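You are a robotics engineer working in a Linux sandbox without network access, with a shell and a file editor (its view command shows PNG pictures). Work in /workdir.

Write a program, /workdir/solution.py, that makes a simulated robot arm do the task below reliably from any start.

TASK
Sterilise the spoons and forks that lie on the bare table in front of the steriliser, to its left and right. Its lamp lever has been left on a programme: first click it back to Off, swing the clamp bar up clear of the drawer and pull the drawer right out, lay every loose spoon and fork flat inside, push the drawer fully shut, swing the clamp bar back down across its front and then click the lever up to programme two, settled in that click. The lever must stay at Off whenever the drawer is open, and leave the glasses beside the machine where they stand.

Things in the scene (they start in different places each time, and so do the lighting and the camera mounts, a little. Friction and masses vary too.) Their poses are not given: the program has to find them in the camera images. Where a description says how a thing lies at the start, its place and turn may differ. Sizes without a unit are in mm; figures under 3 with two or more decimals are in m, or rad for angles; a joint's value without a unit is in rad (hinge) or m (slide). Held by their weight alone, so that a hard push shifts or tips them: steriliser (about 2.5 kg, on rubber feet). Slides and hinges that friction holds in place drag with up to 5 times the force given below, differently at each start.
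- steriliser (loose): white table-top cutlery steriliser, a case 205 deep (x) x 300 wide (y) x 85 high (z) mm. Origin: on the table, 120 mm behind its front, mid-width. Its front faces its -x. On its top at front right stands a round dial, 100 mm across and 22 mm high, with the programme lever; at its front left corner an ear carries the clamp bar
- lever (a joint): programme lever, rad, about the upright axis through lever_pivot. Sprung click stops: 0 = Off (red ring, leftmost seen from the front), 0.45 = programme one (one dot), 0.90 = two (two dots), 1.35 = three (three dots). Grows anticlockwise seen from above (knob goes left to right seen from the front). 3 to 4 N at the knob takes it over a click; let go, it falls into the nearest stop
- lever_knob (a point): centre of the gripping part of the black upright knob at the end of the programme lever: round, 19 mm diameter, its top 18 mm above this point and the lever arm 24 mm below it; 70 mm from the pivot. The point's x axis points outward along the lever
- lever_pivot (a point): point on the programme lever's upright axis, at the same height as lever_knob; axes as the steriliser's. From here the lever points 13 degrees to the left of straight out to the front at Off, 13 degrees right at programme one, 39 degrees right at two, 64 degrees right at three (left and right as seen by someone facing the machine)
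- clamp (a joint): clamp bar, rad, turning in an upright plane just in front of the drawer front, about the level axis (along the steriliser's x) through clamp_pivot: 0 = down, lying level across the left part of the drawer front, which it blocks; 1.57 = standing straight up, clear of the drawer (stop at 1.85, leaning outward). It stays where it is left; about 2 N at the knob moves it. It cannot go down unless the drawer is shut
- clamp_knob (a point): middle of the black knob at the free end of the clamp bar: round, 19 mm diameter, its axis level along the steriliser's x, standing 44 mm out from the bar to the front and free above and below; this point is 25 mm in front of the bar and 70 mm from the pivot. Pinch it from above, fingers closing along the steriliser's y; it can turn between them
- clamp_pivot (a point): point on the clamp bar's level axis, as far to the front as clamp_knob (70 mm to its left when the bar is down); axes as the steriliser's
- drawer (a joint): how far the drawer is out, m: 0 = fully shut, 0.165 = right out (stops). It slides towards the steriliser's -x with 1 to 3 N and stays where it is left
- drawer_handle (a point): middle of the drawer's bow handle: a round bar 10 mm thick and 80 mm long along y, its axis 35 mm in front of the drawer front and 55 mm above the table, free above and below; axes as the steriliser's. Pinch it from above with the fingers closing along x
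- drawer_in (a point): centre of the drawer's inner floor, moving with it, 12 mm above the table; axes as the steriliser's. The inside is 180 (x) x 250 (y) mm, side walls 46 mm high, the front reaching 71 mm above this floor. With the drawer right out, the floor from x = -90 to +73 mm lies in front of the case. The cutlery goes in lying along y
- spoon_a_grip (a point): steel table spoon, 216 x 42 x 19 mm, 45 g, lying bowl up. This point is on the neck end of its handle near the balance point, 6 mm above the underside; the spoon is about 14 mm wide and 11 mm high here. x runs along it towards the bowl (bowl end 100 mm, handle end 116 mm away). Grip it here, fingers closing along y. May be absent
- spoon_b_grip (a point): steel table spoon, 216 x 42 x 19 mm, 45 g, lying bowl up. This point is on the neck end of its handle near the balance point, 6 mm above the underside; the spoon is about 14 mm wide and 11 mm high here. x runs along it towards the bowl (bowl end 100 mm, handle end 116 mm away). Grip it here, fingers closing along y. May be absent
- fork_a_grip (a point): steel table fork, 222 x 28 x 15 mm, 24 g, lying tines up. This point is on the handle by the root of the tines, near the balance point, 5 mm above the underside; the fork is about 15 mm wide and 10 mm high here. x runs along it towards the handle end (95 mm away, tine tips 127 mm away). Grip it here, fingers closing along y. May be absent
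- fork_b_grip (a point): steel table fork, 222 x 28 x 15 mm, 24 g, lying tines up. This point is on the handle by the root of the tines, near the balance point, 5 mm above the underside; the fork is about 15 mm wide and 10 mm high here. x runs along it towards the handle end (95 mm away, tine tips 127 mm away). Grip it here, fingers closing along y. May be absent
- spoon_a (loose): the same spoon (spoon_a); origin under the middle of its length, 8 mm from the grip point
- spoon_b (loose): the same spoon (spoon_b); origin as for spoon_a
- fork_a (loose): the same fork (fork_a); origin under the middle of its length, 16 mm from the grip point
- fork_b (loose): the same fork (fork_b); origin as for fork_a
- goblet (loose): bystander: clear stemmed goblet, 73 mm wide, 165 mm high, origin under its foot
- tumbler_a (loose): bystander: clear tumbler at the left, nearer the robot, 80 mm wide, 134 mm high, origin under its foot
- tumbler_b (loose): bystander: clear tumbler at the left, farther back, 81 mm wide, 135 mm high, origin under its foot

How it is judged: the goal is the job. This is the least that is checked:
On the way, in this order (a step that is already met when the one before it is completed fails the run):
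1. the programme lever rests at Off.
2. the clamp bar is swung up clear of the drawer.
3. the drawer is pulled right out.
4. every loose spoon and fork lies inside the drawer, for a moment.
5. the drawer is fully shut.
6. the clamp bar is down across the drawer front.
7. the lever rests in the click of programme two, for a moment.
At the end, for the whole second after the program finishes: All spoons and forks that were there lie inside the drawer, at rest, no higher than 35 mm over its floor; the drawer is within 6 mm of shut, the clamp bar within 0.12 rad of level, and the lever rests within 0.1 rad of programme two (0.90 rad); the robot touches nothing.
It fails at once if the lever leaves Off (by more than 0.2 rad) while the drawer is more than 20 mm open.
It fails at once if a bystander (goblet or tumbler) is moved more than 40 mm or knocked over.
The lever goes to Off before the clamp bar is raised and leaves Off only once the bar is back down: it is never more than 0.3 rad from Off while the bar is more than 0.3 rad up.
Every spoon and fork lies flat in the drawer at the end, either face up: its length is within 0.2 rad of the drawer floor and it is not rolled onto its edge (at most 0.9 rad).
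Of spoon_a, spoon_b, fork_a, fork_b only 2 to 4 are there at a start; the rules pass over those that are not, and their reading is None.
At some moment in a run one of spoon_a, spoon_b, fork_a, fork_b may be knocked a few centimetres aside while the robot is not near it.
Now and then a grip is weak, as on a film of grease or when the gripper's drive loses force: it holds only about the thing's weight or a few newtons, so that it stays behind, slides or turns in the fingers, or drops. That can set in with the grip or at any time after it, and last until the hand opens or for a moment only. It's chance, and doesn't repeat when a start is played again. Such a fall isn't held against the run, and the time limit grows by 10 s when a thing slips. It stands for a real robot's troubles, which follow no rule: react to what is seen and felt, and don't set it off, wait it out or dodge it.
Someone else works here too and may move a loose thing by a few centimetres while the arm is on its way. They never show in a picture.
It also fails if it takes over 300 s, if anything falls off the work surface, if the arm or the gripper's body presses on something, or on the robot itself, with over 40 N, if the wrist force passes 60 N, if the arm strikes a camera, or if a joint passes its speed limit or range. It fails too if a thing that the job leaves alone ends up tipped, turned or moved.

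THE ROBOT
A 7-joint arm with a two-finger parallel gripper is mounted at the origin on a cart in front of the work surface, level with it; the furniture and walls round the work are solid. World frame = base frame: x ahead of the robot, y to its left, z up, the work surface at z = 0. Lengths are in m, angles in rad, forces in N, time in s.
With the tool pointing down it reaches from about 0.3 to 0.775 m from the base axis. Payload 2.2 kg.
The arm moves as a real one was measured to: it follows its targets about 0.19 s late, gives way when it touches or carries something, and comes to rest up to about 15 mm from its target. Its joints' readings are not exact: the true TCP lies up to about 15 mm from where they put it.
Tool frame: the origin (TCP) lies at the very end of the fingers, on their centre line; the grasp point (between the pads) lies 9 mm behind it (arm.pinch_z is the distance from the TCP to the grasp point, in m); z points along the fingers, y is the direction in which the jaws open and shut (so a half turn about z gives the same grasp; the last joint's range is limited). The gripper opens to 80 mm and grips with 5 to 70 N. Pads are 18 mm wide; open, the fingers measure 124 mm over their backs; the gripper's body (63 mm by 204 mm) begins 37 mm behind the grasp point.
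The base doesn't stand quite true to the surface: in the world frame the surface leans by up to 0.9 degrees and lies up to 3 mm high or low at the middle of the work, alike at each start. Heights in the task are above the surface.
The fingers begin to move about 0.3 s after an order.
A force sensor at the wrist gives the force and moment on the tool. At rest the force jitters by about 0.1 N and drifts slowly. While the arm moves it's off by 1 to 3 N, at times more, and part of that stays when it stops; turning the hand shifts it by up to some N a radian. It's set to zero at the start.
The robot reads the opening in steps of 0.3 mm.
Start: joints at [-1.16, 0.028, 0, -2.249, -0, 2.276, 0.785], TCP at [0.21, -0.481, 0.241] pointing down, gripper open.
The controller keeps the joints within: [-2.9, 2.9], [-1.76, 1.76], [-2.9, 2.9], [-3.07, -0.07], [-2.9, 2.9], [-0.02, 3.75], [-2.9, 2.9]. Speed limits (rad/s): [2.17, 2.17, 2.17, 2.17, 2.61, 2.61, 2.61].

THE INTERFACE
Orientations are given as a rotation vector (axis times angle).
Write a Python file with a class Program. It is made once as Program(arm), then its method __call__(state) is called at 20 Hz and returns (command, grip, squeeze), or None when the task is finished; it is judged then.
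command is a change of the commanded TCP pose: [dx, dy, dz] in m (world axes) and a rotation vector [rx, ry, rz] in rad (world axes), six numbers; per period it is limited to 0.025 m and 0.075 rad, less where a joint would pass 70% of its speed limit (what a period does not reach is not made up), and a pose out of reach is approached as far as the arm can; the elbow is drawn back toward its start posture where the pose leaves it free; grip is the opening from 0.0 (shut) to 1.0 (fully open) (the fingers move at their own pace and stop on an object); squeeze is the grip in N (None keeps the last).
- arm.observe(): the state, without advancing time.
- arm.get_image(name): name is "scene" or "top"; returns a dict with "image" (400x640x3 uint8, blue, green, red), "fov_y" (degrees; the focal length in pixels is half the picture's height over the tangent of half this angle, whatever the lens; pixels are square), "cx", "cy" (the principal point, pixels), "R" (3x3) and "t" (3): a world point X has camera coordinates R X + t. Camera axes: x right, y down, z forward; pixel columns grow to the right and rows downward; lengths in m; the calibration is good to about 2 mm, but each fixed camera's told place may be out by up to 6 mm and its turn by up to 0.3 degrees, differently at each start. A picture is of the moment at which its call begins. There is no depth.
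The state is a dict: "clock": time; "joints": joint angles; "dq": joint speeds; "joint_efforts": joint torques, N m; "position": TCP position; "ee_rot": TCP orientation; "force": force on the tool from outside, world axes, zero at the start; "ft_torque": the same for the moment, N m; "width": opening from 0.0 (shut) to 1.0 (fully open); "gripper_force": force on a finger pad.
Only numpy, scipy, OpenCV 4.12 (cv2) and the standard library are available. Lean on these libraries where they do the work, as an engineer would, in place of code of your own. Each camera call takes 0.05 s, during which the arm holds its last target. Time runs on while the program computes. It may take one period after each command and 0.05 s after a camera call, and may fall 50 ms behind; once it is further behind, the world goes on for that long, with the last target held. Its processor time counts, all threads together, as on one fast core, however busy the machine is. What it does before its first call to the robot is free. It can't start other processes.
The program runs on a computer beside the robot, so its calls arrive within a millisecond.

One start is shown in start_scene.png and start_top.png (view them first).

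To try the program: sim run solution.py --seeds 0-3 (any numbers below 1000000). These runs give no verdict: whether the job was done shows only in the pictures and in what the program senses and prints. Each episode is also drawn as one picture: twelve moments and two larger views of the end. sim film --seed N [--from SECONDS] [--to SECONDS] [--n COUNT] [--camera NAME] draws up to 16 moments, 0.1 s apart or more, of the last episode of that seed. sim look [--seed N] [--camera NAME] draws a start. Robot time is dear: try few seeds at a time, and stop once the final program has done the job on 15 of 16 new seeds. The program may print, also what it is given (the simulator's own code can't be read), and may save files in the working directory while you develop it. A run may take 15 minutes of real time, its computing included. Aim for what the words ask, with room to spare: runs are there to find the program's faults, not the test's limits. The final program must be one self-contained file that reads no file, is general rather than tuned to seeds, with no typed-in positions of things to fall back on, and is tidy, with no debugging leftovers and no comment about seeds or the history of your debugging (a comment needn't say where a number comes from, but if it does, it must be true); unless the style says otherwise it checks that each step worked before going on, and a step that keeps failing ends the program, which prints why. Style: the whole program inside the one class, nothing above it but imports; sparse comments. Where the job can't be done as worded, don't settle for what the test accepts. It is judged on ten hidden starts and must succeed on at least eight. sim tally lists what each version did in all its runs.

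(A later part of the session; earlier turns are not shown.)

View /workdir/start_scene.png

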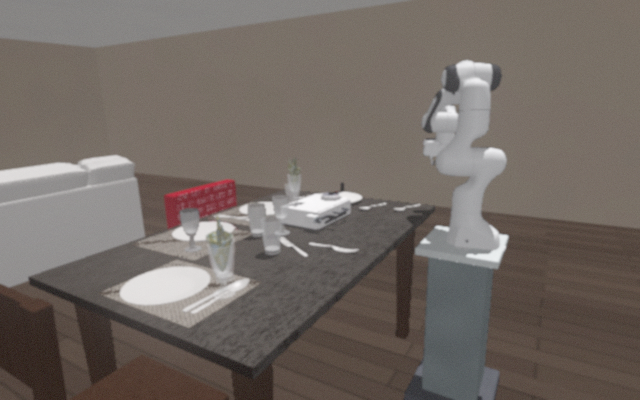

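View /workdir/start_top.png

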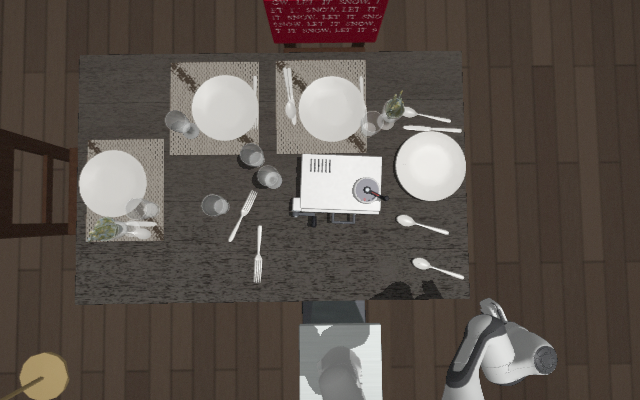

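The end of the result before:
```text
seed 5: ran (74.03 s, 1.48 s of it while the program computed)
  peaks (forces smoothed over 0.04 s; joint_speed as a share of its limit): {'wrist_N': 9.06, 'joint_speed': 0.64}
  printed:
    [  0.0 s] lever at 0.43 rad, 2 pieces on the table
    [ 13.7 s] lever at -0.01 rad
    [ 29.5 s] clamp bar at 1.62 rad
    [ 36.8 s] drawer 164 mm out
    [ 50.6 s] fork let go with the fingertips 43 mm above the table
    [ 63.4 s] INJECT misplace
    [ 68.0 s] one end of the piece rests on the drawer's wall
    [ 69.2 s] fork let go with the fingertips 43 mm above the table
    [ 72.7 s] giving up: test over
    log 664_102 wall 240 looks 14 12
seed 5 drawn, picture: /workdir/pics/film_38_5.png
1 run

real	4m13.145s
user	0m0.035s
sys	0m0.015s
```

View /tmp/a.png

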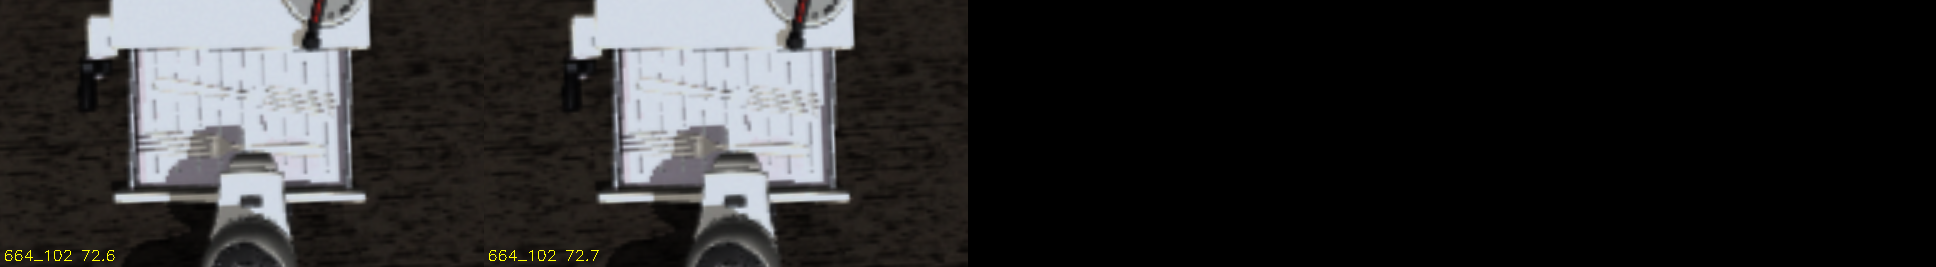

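```bash
cd /workdir && cp solution.py dev/v7.py && time sim run solution.py --seeds 100-103
```

```text
seed 100: ran (122.92 s, 2.12 s of it while the program computed)
  peaks (forces smoothed over 0.04 s; joint_speed as a share of its limit): {'wrist_N': 19.81, 'joint_speed': 0.61}; upsets: ['fork_a knocked at 8.7 s']
  printed:
    [  0.0 s] lever at 1.36 rad, 3 pieces on the table
    [ 16.3 s] lever at 0.02 rad
    [ 32.2 s] clamp bar at 1.62 rad
    [ 39.4 s] drawer 165 mm out
    [ 51.1 s] spoon let go with the fingertips 43 mm above the table
    [ 66.1 s] fork let go with the fingertips 43 mm above the table
    [ 81.7 s] spoon let go with the fingertips 43 mm above the table
    [ 92.1 s] drawer 1 mm out
    [112.4 s] clamp knob felt 0 mm above level
    [121.6 s] lever at 0.90 rad
    [121.6 s] done; the steriliser has moved 0 mm
seed 101: ran (136.92 s, 1.97 s of it while the program computed)
  peaks (forces smoothed over 0.04 s; joint_speed as a share of its limit): {'wrist_N': 19.02, 'joint_speed': 0.64}; upsets: ['spoon_a knocked at 32.5 s']
  printed:
    [  0.0 s] lever at 0.88 rad, 4 pieces on the table
    [ 15.0 s] lever at -0.01 rad
    [ 31.5 s] clamp bar at 1.60 rad
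    [ 39.6 s] drawer 165 mm out
    [ 51.5 s] fork let go with the fingertips 43 mm above the table
    [ 66.0 s] spoon let go with the fingertips 43 mm above the table
    [ 80.7 s] spoon let go with the fingertips 43 mm above the table
    [ 96.1 s] fork let go with the fingertips 43 mm above the table
    [106.4 s] drawer 1 mm out
    [126.5 s] clamp knob felt 0 mm above level
    [135.6 s] lever at 0.89 rad
    [135.6 s] done; the steriliser has moved 1 mm
seed 102: ran (122.33 s, 1.63 s of it while the program computed)
  peaks (forces smoothed over 0.04 s; joint_speed as a share of its limit): {'wrist_N': 10.22, 'joint_speed': 0.61}; upsets: ['spoon_b knocked at 13.1 s']
  printed:
    [  0.0 s] lever at 0.90 rad, 2 pieces on the table
    [ 14.7 s] lever at 0.04 rad
    [ 30.9 s] clamp bar at 1.58 rad
    [ 37.7 s] drawer 166 mm out
    [ 42.7 s] missed the piece
    [ 46.6 s] a piece sticks out 114 mm over the drawer's wall
    [ 55.1 s] a piece sticks out 114 mm over the drawer's wall
    [ 63.5 s] a piece sticks out 114 mm over the drawer's wall
    [ 71.9 s] a piece sticks out 114 mm over the drawer's wall
    [ 80.3 s] a piece sticks out 114 mm over the drawer's wall
    [ 88.8 s] a piece sticks out 114 mm over the drawer's wall
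    [ 97.2 s] a piece sticks out 114 mm over the drawer's wall
    [105.6 s] a piece sticks out 114 mm over the drawer's wall
    [114.1 s] a piece sticks out 114 mm over the drawer's wall
    [121.0 s] giving up: cannot get all the cutlery into the drawer
seed 103: ran (137.1 s, 1.95 s of it while the program computed)
  peaks (forces smoothed over 0.04 s; joint_speed as a share of its limit): {'wrist_N': 18.27, 'joint_speed': 0.64}; upsets: ['spoon_a was moved 18 mm at 16.1 s', 'fork_a knocked at 25.0 s']
  printed:
    [  0.0 s] lever at 1.35 rad, 4 pieces on the table
    [ 15.2 s] lever at 0.00 rad
    [ 31.5 s] clamp bar at 1.58 rad
    [ 38.8 s] drawer 164 mm out
    [ 50.8 s] fork let go with the fingertips 43 mm above the table
    [ 65.4 s] fork let go with the fingertips 44 mm above the table
    [ 80.7 s] spoon let go with the fingertips 42 mm above the table
    [ 96.0 s] spoon let go with the fingertips 43 mm above the table
    [106.3 s] drawer 0 mm out
    [126.6 s] clamp knob felt 0 mm above level
    [135.8 s] lever at 0.90 rad
    [135.8 s] done; the steriliser has moved 1 mm
seed 100 drawn, picture: /workdir/pics/film_42_100.png
seed 101 drawn, picture: /workdir/pics/film_42_101.png
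seed 102 drawn, picture: /workdir/pics/film_42_102.png
seed 103 drawn, picture: /workdir/pics/film_42_103.png
4 run

real	6m54.195s
user	0m0.045s
sys	0m0.007s
```

View /workdir/pics/film_42_102.png

```bash
cd /workdir && sim film --seed 102 --camera top --from 37.6 --to 46.6 --n 4; sim film --seed 102 --camera scene --from 40 --to 43 --n 4
```

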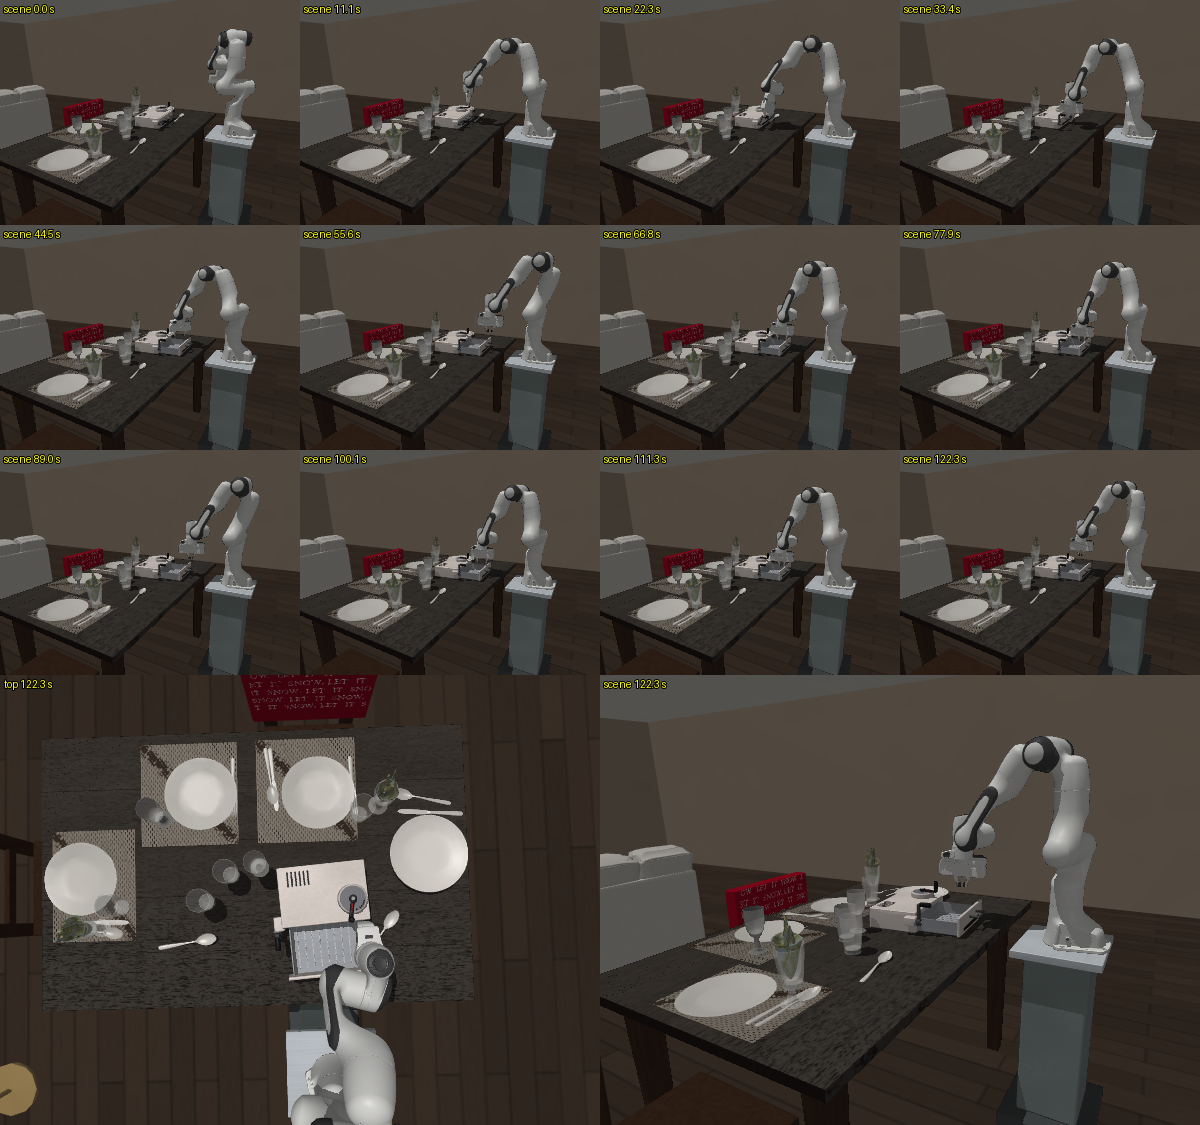

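```text
picture: /workdir/pics/part_0_102.png
picture: /workdir/pics/part_1_102.png
```

View /workdir/pics/part_0_102.png

```bash
cd /workdir && sim film --seed 102 --camera top --from 46.6 --to 46.6 --n 1;  sim film --seed 102 --camera top --from 0 --to 0 --n 1; sim film --seed 102 --camera top --from 37.6 --to 37.6 --n 1; python3 -c "
import cv2
for i in (2,3,4): print(cv2.imread('pics/part_%d_102.png'%i).shape)"
```

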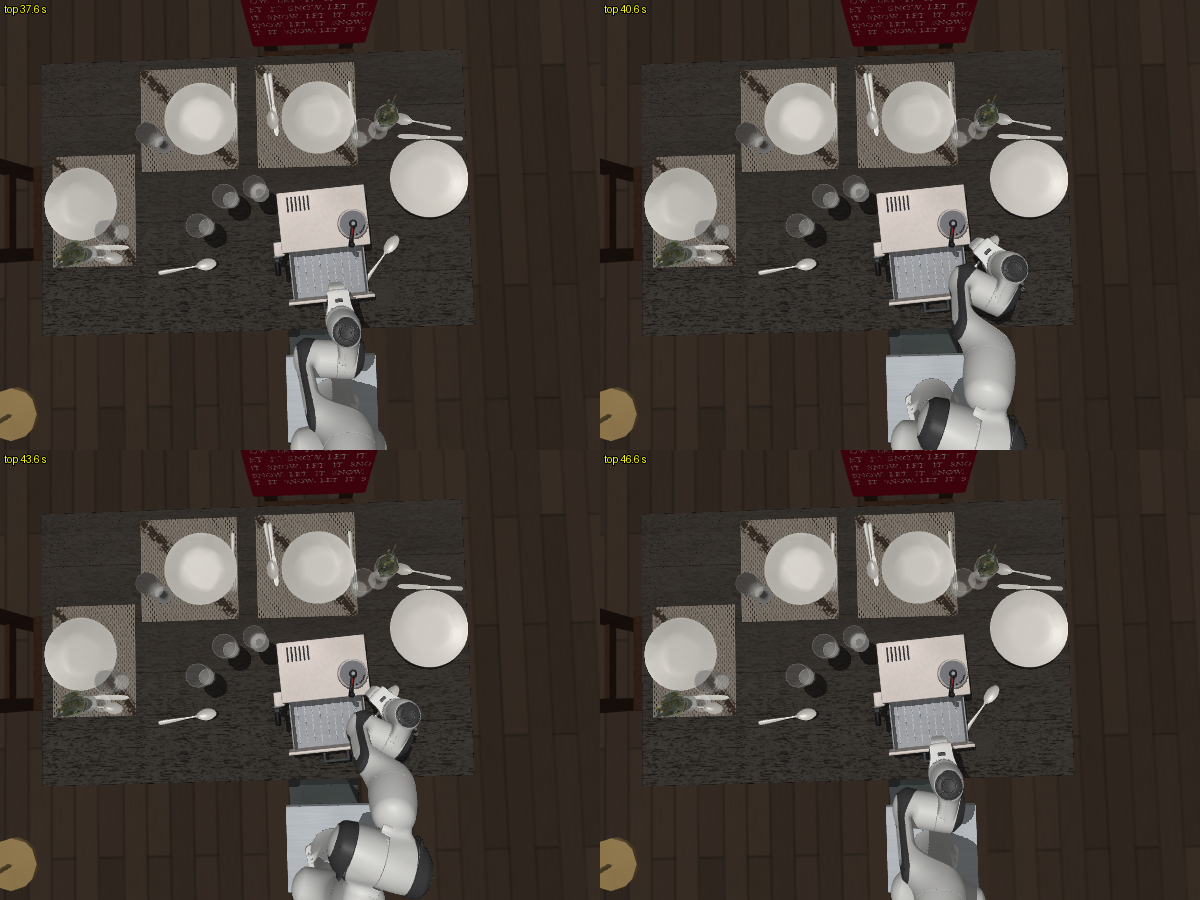

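```text
picture: /workdir/pics/part_2_102.png
picture: /workdir/pics/part_3_102.png
picture: /workdir/pics/part_4_102.png
(450, 1200, 3)
(450, 1200, 3)
(450, 1200, 3)
```

```bash
cd /workdir && sim film --seed 102 --camera top --from 31 --to 31 --n 1; python3 -c "
import cv2,numpy as np
o=[]
for i in (3,5,4,2):
    a=cv2.imread('pics/part_%d_102.png'%i); o.append(cv2.resize(a[170:330,260:430],None,fx=2.8,fy=2.8,interpolation=cv2.INTER_CUBIC))
cv2.imwrite('/tmp/a.png',np.hstack(o))"
```

View /tmp/a.png

```text
picture: /workdir/pics/part_5_102.png
```

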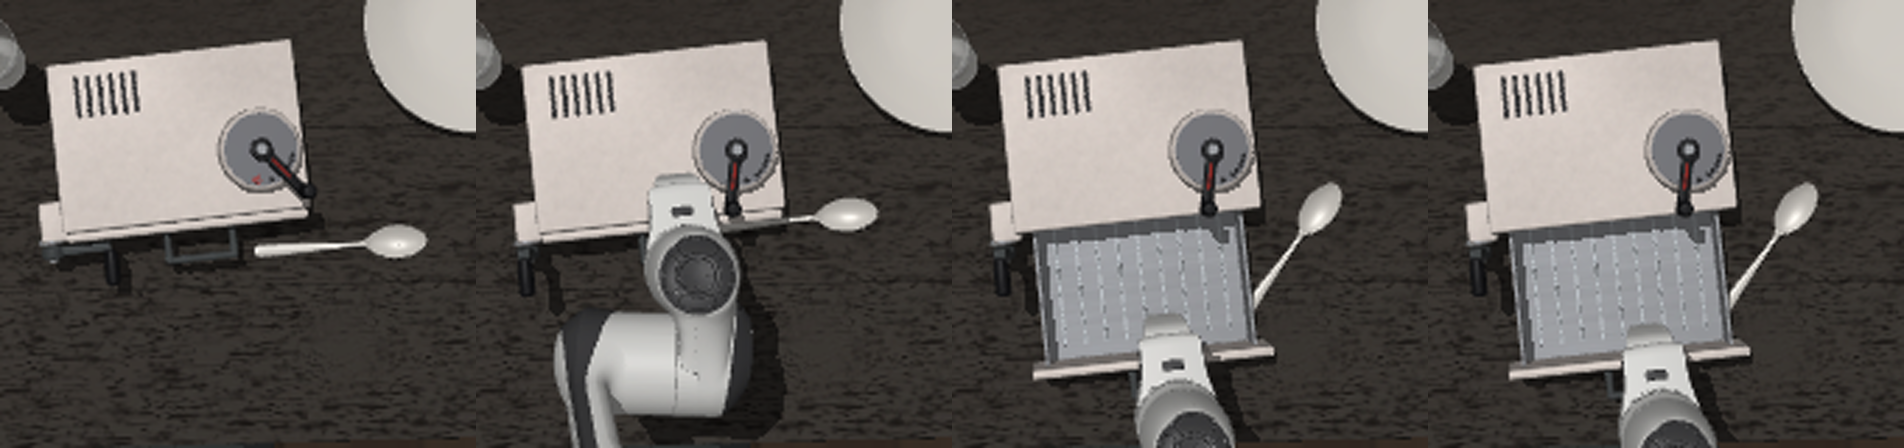

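```bash
cd /workdir && time (for s in $(seq 200 223); do sim look --seed $s --camera top; done) | tail -3; ls -t pics | head -3
```

```text
picture: /workdir/pics/look_26.png
picture: /workdir/pics/look_27.png
picture: /workdir/pics/look_28.png
look_28.png
look_27.png
look_26.png

real	1m59.444s
user	0m0.748s
sys	0m0.232s
```

```bash
cd /workdir && python3 -c "
import cv2,numpy as np
o=[]
for i in range(5,29):
    a=cv2.imread('pics/look_%d.png'%i); h,w=a.shape[:2]
    if i==5: print(a.shape)
    a=cv2.resize(a[int(h*.33):int(h*.8),int(w*.2):int(w*.85)],(480,int(480*h*.47/(w*.65)))); cv2.putText(a,str(195+i),(5,20),0,.7,(0,255,255),2); o.append(a)
cv2.imwrite('/tmp/a.png',np.vstack([np.hstack(o[k:k+4]) for k in range(0,24,4)]))"
```

View /tmp/a.png

```text
(400, 640, 3)
```

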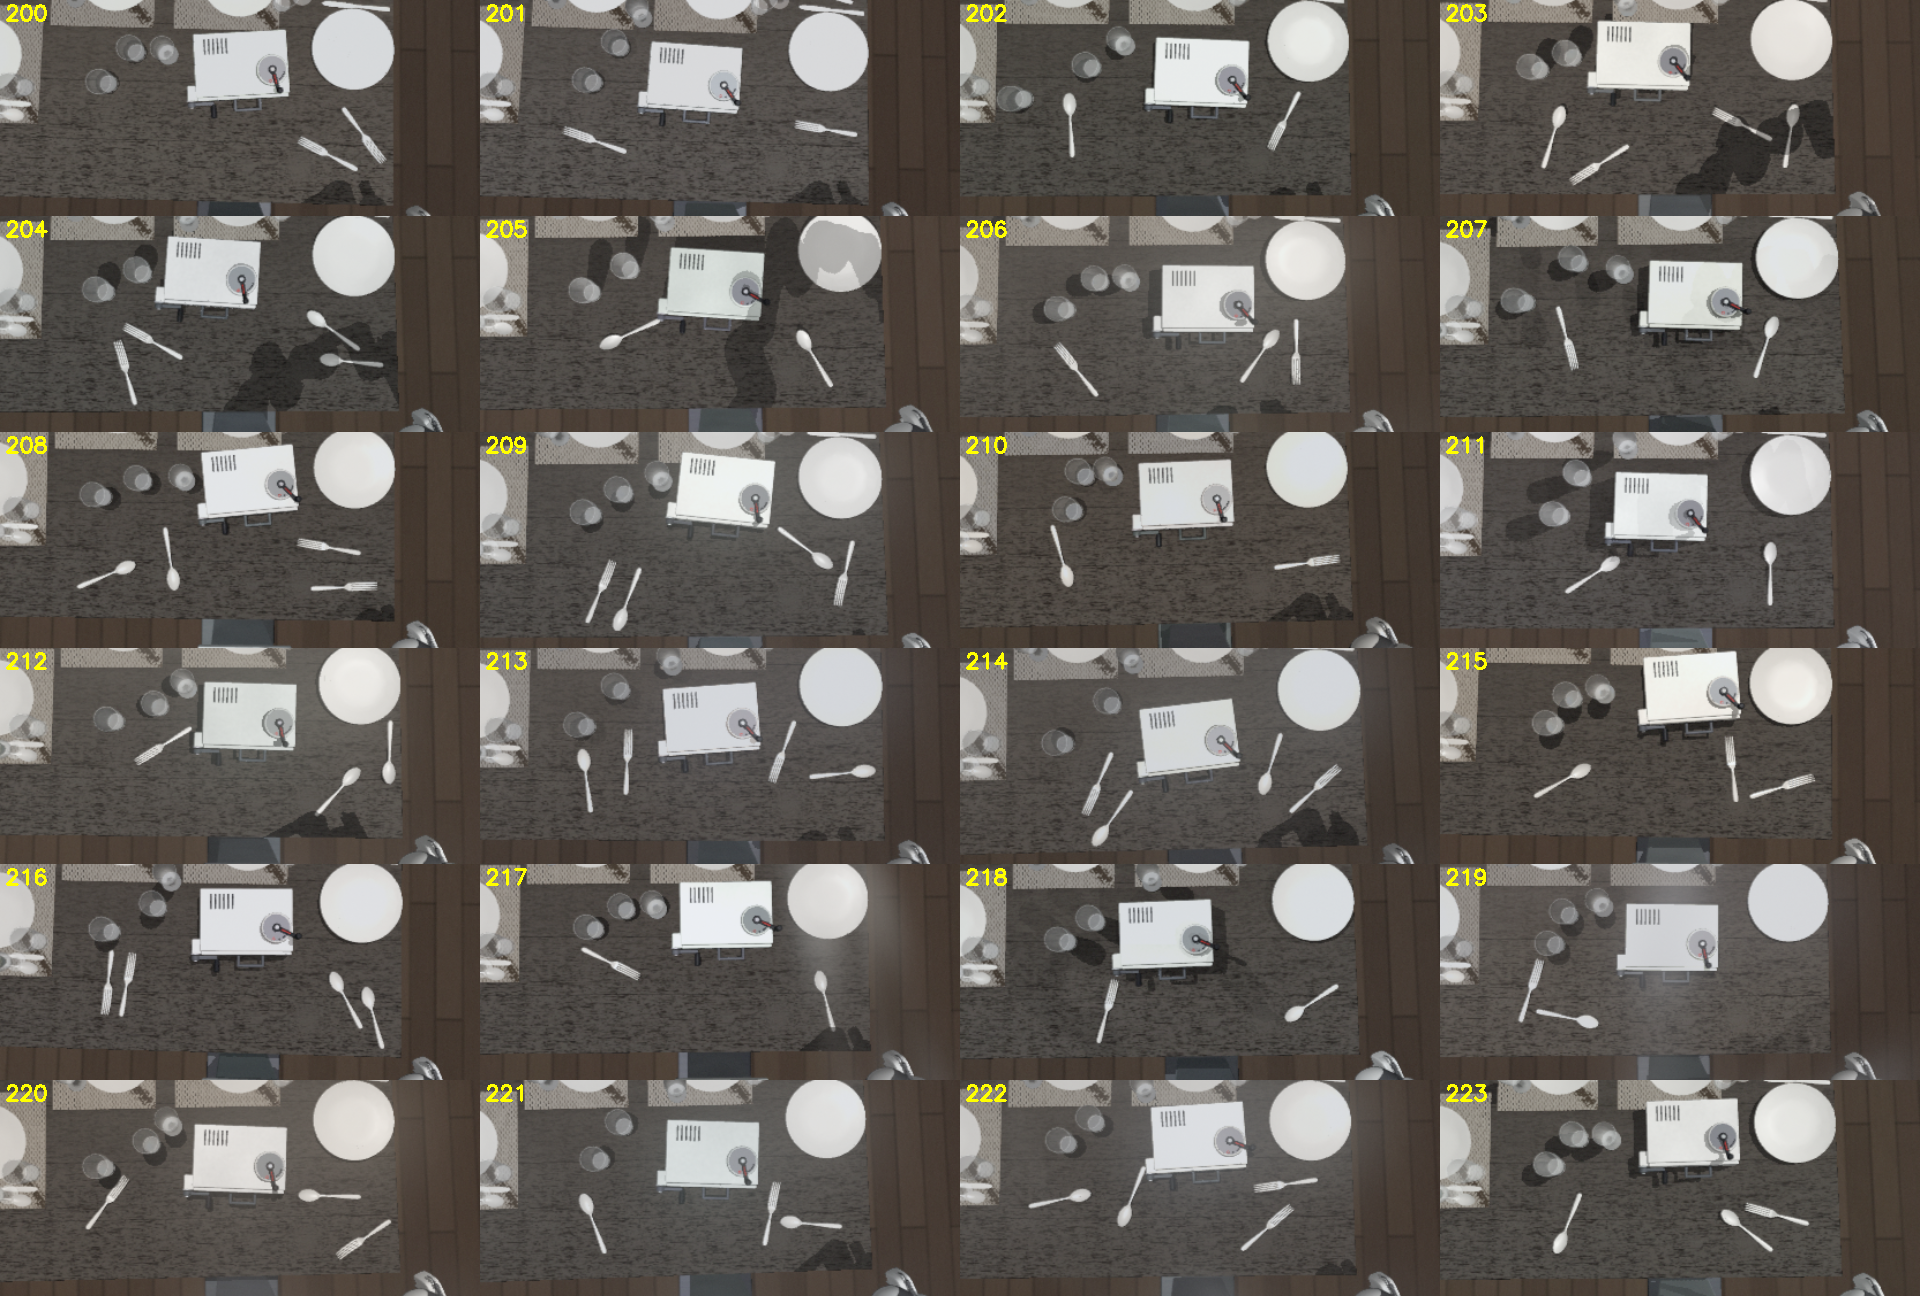

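```bash
cd /workdir && diff solution.py dev/v7.py && echo same; ls data | head -40; cat dev/off.py | head -50; python3 - <<'E'
import pickle,numpy as np
log,pics=pickle.load(open('/workdir/data/run_664_102.pkl','rb'))
cam=pics[0][2]; R=np.array(cam['R']); t=np.array(cam['t']); f=200/np.tan(np.radians(cam['fov_y'])/2)
C=-R.T@t; print(C,f)
import cv2
xs=np.arange(1.0,0.1,-0.002); ys=np.arange(0.8,-0.8,-0.002)
X,Y=np.meshgrid(xs,ys,indexing='ij'); P=np.stack([X,Y,0*X],-1)@R.T+t
a=cv2.remap(cam['image'],(f*P[...,0]/P[...,2]+cam['cx']).astype('f'),(f*P[...,1]/P[...,2]+cam['cy']).astype('f'),1)
for x in (0.3,0.5,0.7): cv2.line(a,(0,int((1-x)/.002)),(800,int((1-x)/.002)),(0,255,255))
for y in (-0.5,0,0.5): cv2.line(a,(int((.8-y)/.002),0),(int((.8-y)/.002),450),(0,255,255))
cv2.imwrite('/tmp/a.png',a)
E
```

View /tmp/a.png

```text
same
cap_00_974.pkl
cap_01_971.pkl
cap_02_973.pkl
cap_03_975.pkl
cap_04_1010.pkl
cap_05_1007.pkl
cap_06_1004.pkl
cap_07_1013.pkl
ex1_639.pkl
run_639_-6.pkl
run_664_102.pkl
run_674_-1.pkl
run_674_61.pkl
run_680_101.pkl
run_702_82.pkl
run_724_-26.pkl
run_745_-47.pkl
run_747_86.pkl
import sys,time; sys.path[:0]=['/workdir/dev','/workdir']
from v import *
from solution import Program
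np.set_printoptions(precision=4,suppress=True,linewidth=200)
Program.resync=lambda s:None
class A:
    def observe(s): return s.st
    def get_image(s,n): return s.c
def see(st,c,P=None):
    a=A();a.st=st;a.c=c
    if P is None:P=Program(a)
    P.arm=a;P.look();return P
def draw(P,pieces):
    o=ortho(P.camera);f=lambda p:(int((.65-p[1])/.0015),int((.95-p[0])/.0015))
    for g in P.glasses: cv2.circle(o,f(g),27,(0,255,0))
    for i,j in np.argwhere(abs(P.plates)<.005): cv2.circle(o,f(P.table[i,j]),1,(255,0,255))
    for p in pieces:
        u=P.unit(p['angle'])*.11;cv2.arrowedLine(o,f(p['centre']-u),f(p['centre']+u),(0,0,255) if p['kind']=='spoon' else (255,0,0));cv2.putText(o,'%.2f'%p['match'],f(p['centre']),0,.5,(0,255,255))
    return o
def tile(o,n,path,s=1):
    o=list(o)
    while len(o)%n:o.append(o[0]*0)
    cv2.imwrite(path,cv2.resize(np.vstack([np.hstack(o[i:i+n]) for i in range(0,len(o),n)]),None,fx=s,fy=s,interpolation=cv2.INTER_AREA))
if __name__=='__main__':
    o=[]
    for d in caps:
        t=time.process_time();P=see(d['st'],d['top'][0]);t1=time.process_time();P.tried=[];ps=P.find_cutlery();P.find_glasses(ps)
        print(P.case,P.shift,round(P.cap,2),round(P.lever_angle(),2),round(P.clamp_angle(),2),round(P.drawer_opening(),4),[round(float(p['match']),2) for p in P.tried],round(t1-t,2),round(time.process_time()-t1,2));o.append(draw(P,ps))
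    tile(o,3,'/tmp/a.png',.8)
    P=None
    for t,st,c,sc in pickle.load(open('data/ex1_639.pkl','rb'))[1]:
        P=see(st,c,P);P.tried=[];P.find_cutlery();print(t,P.case,P.shift,round(P.cap,2),round(P.lever_angle(),2),round(P.clamp_angle(),2),round(P.drawer_opening(),4),[round(float(p['match']),2) for p in P.tried])
[0.52764447 0.06073388 1.44027861] 365.33681644067883
```

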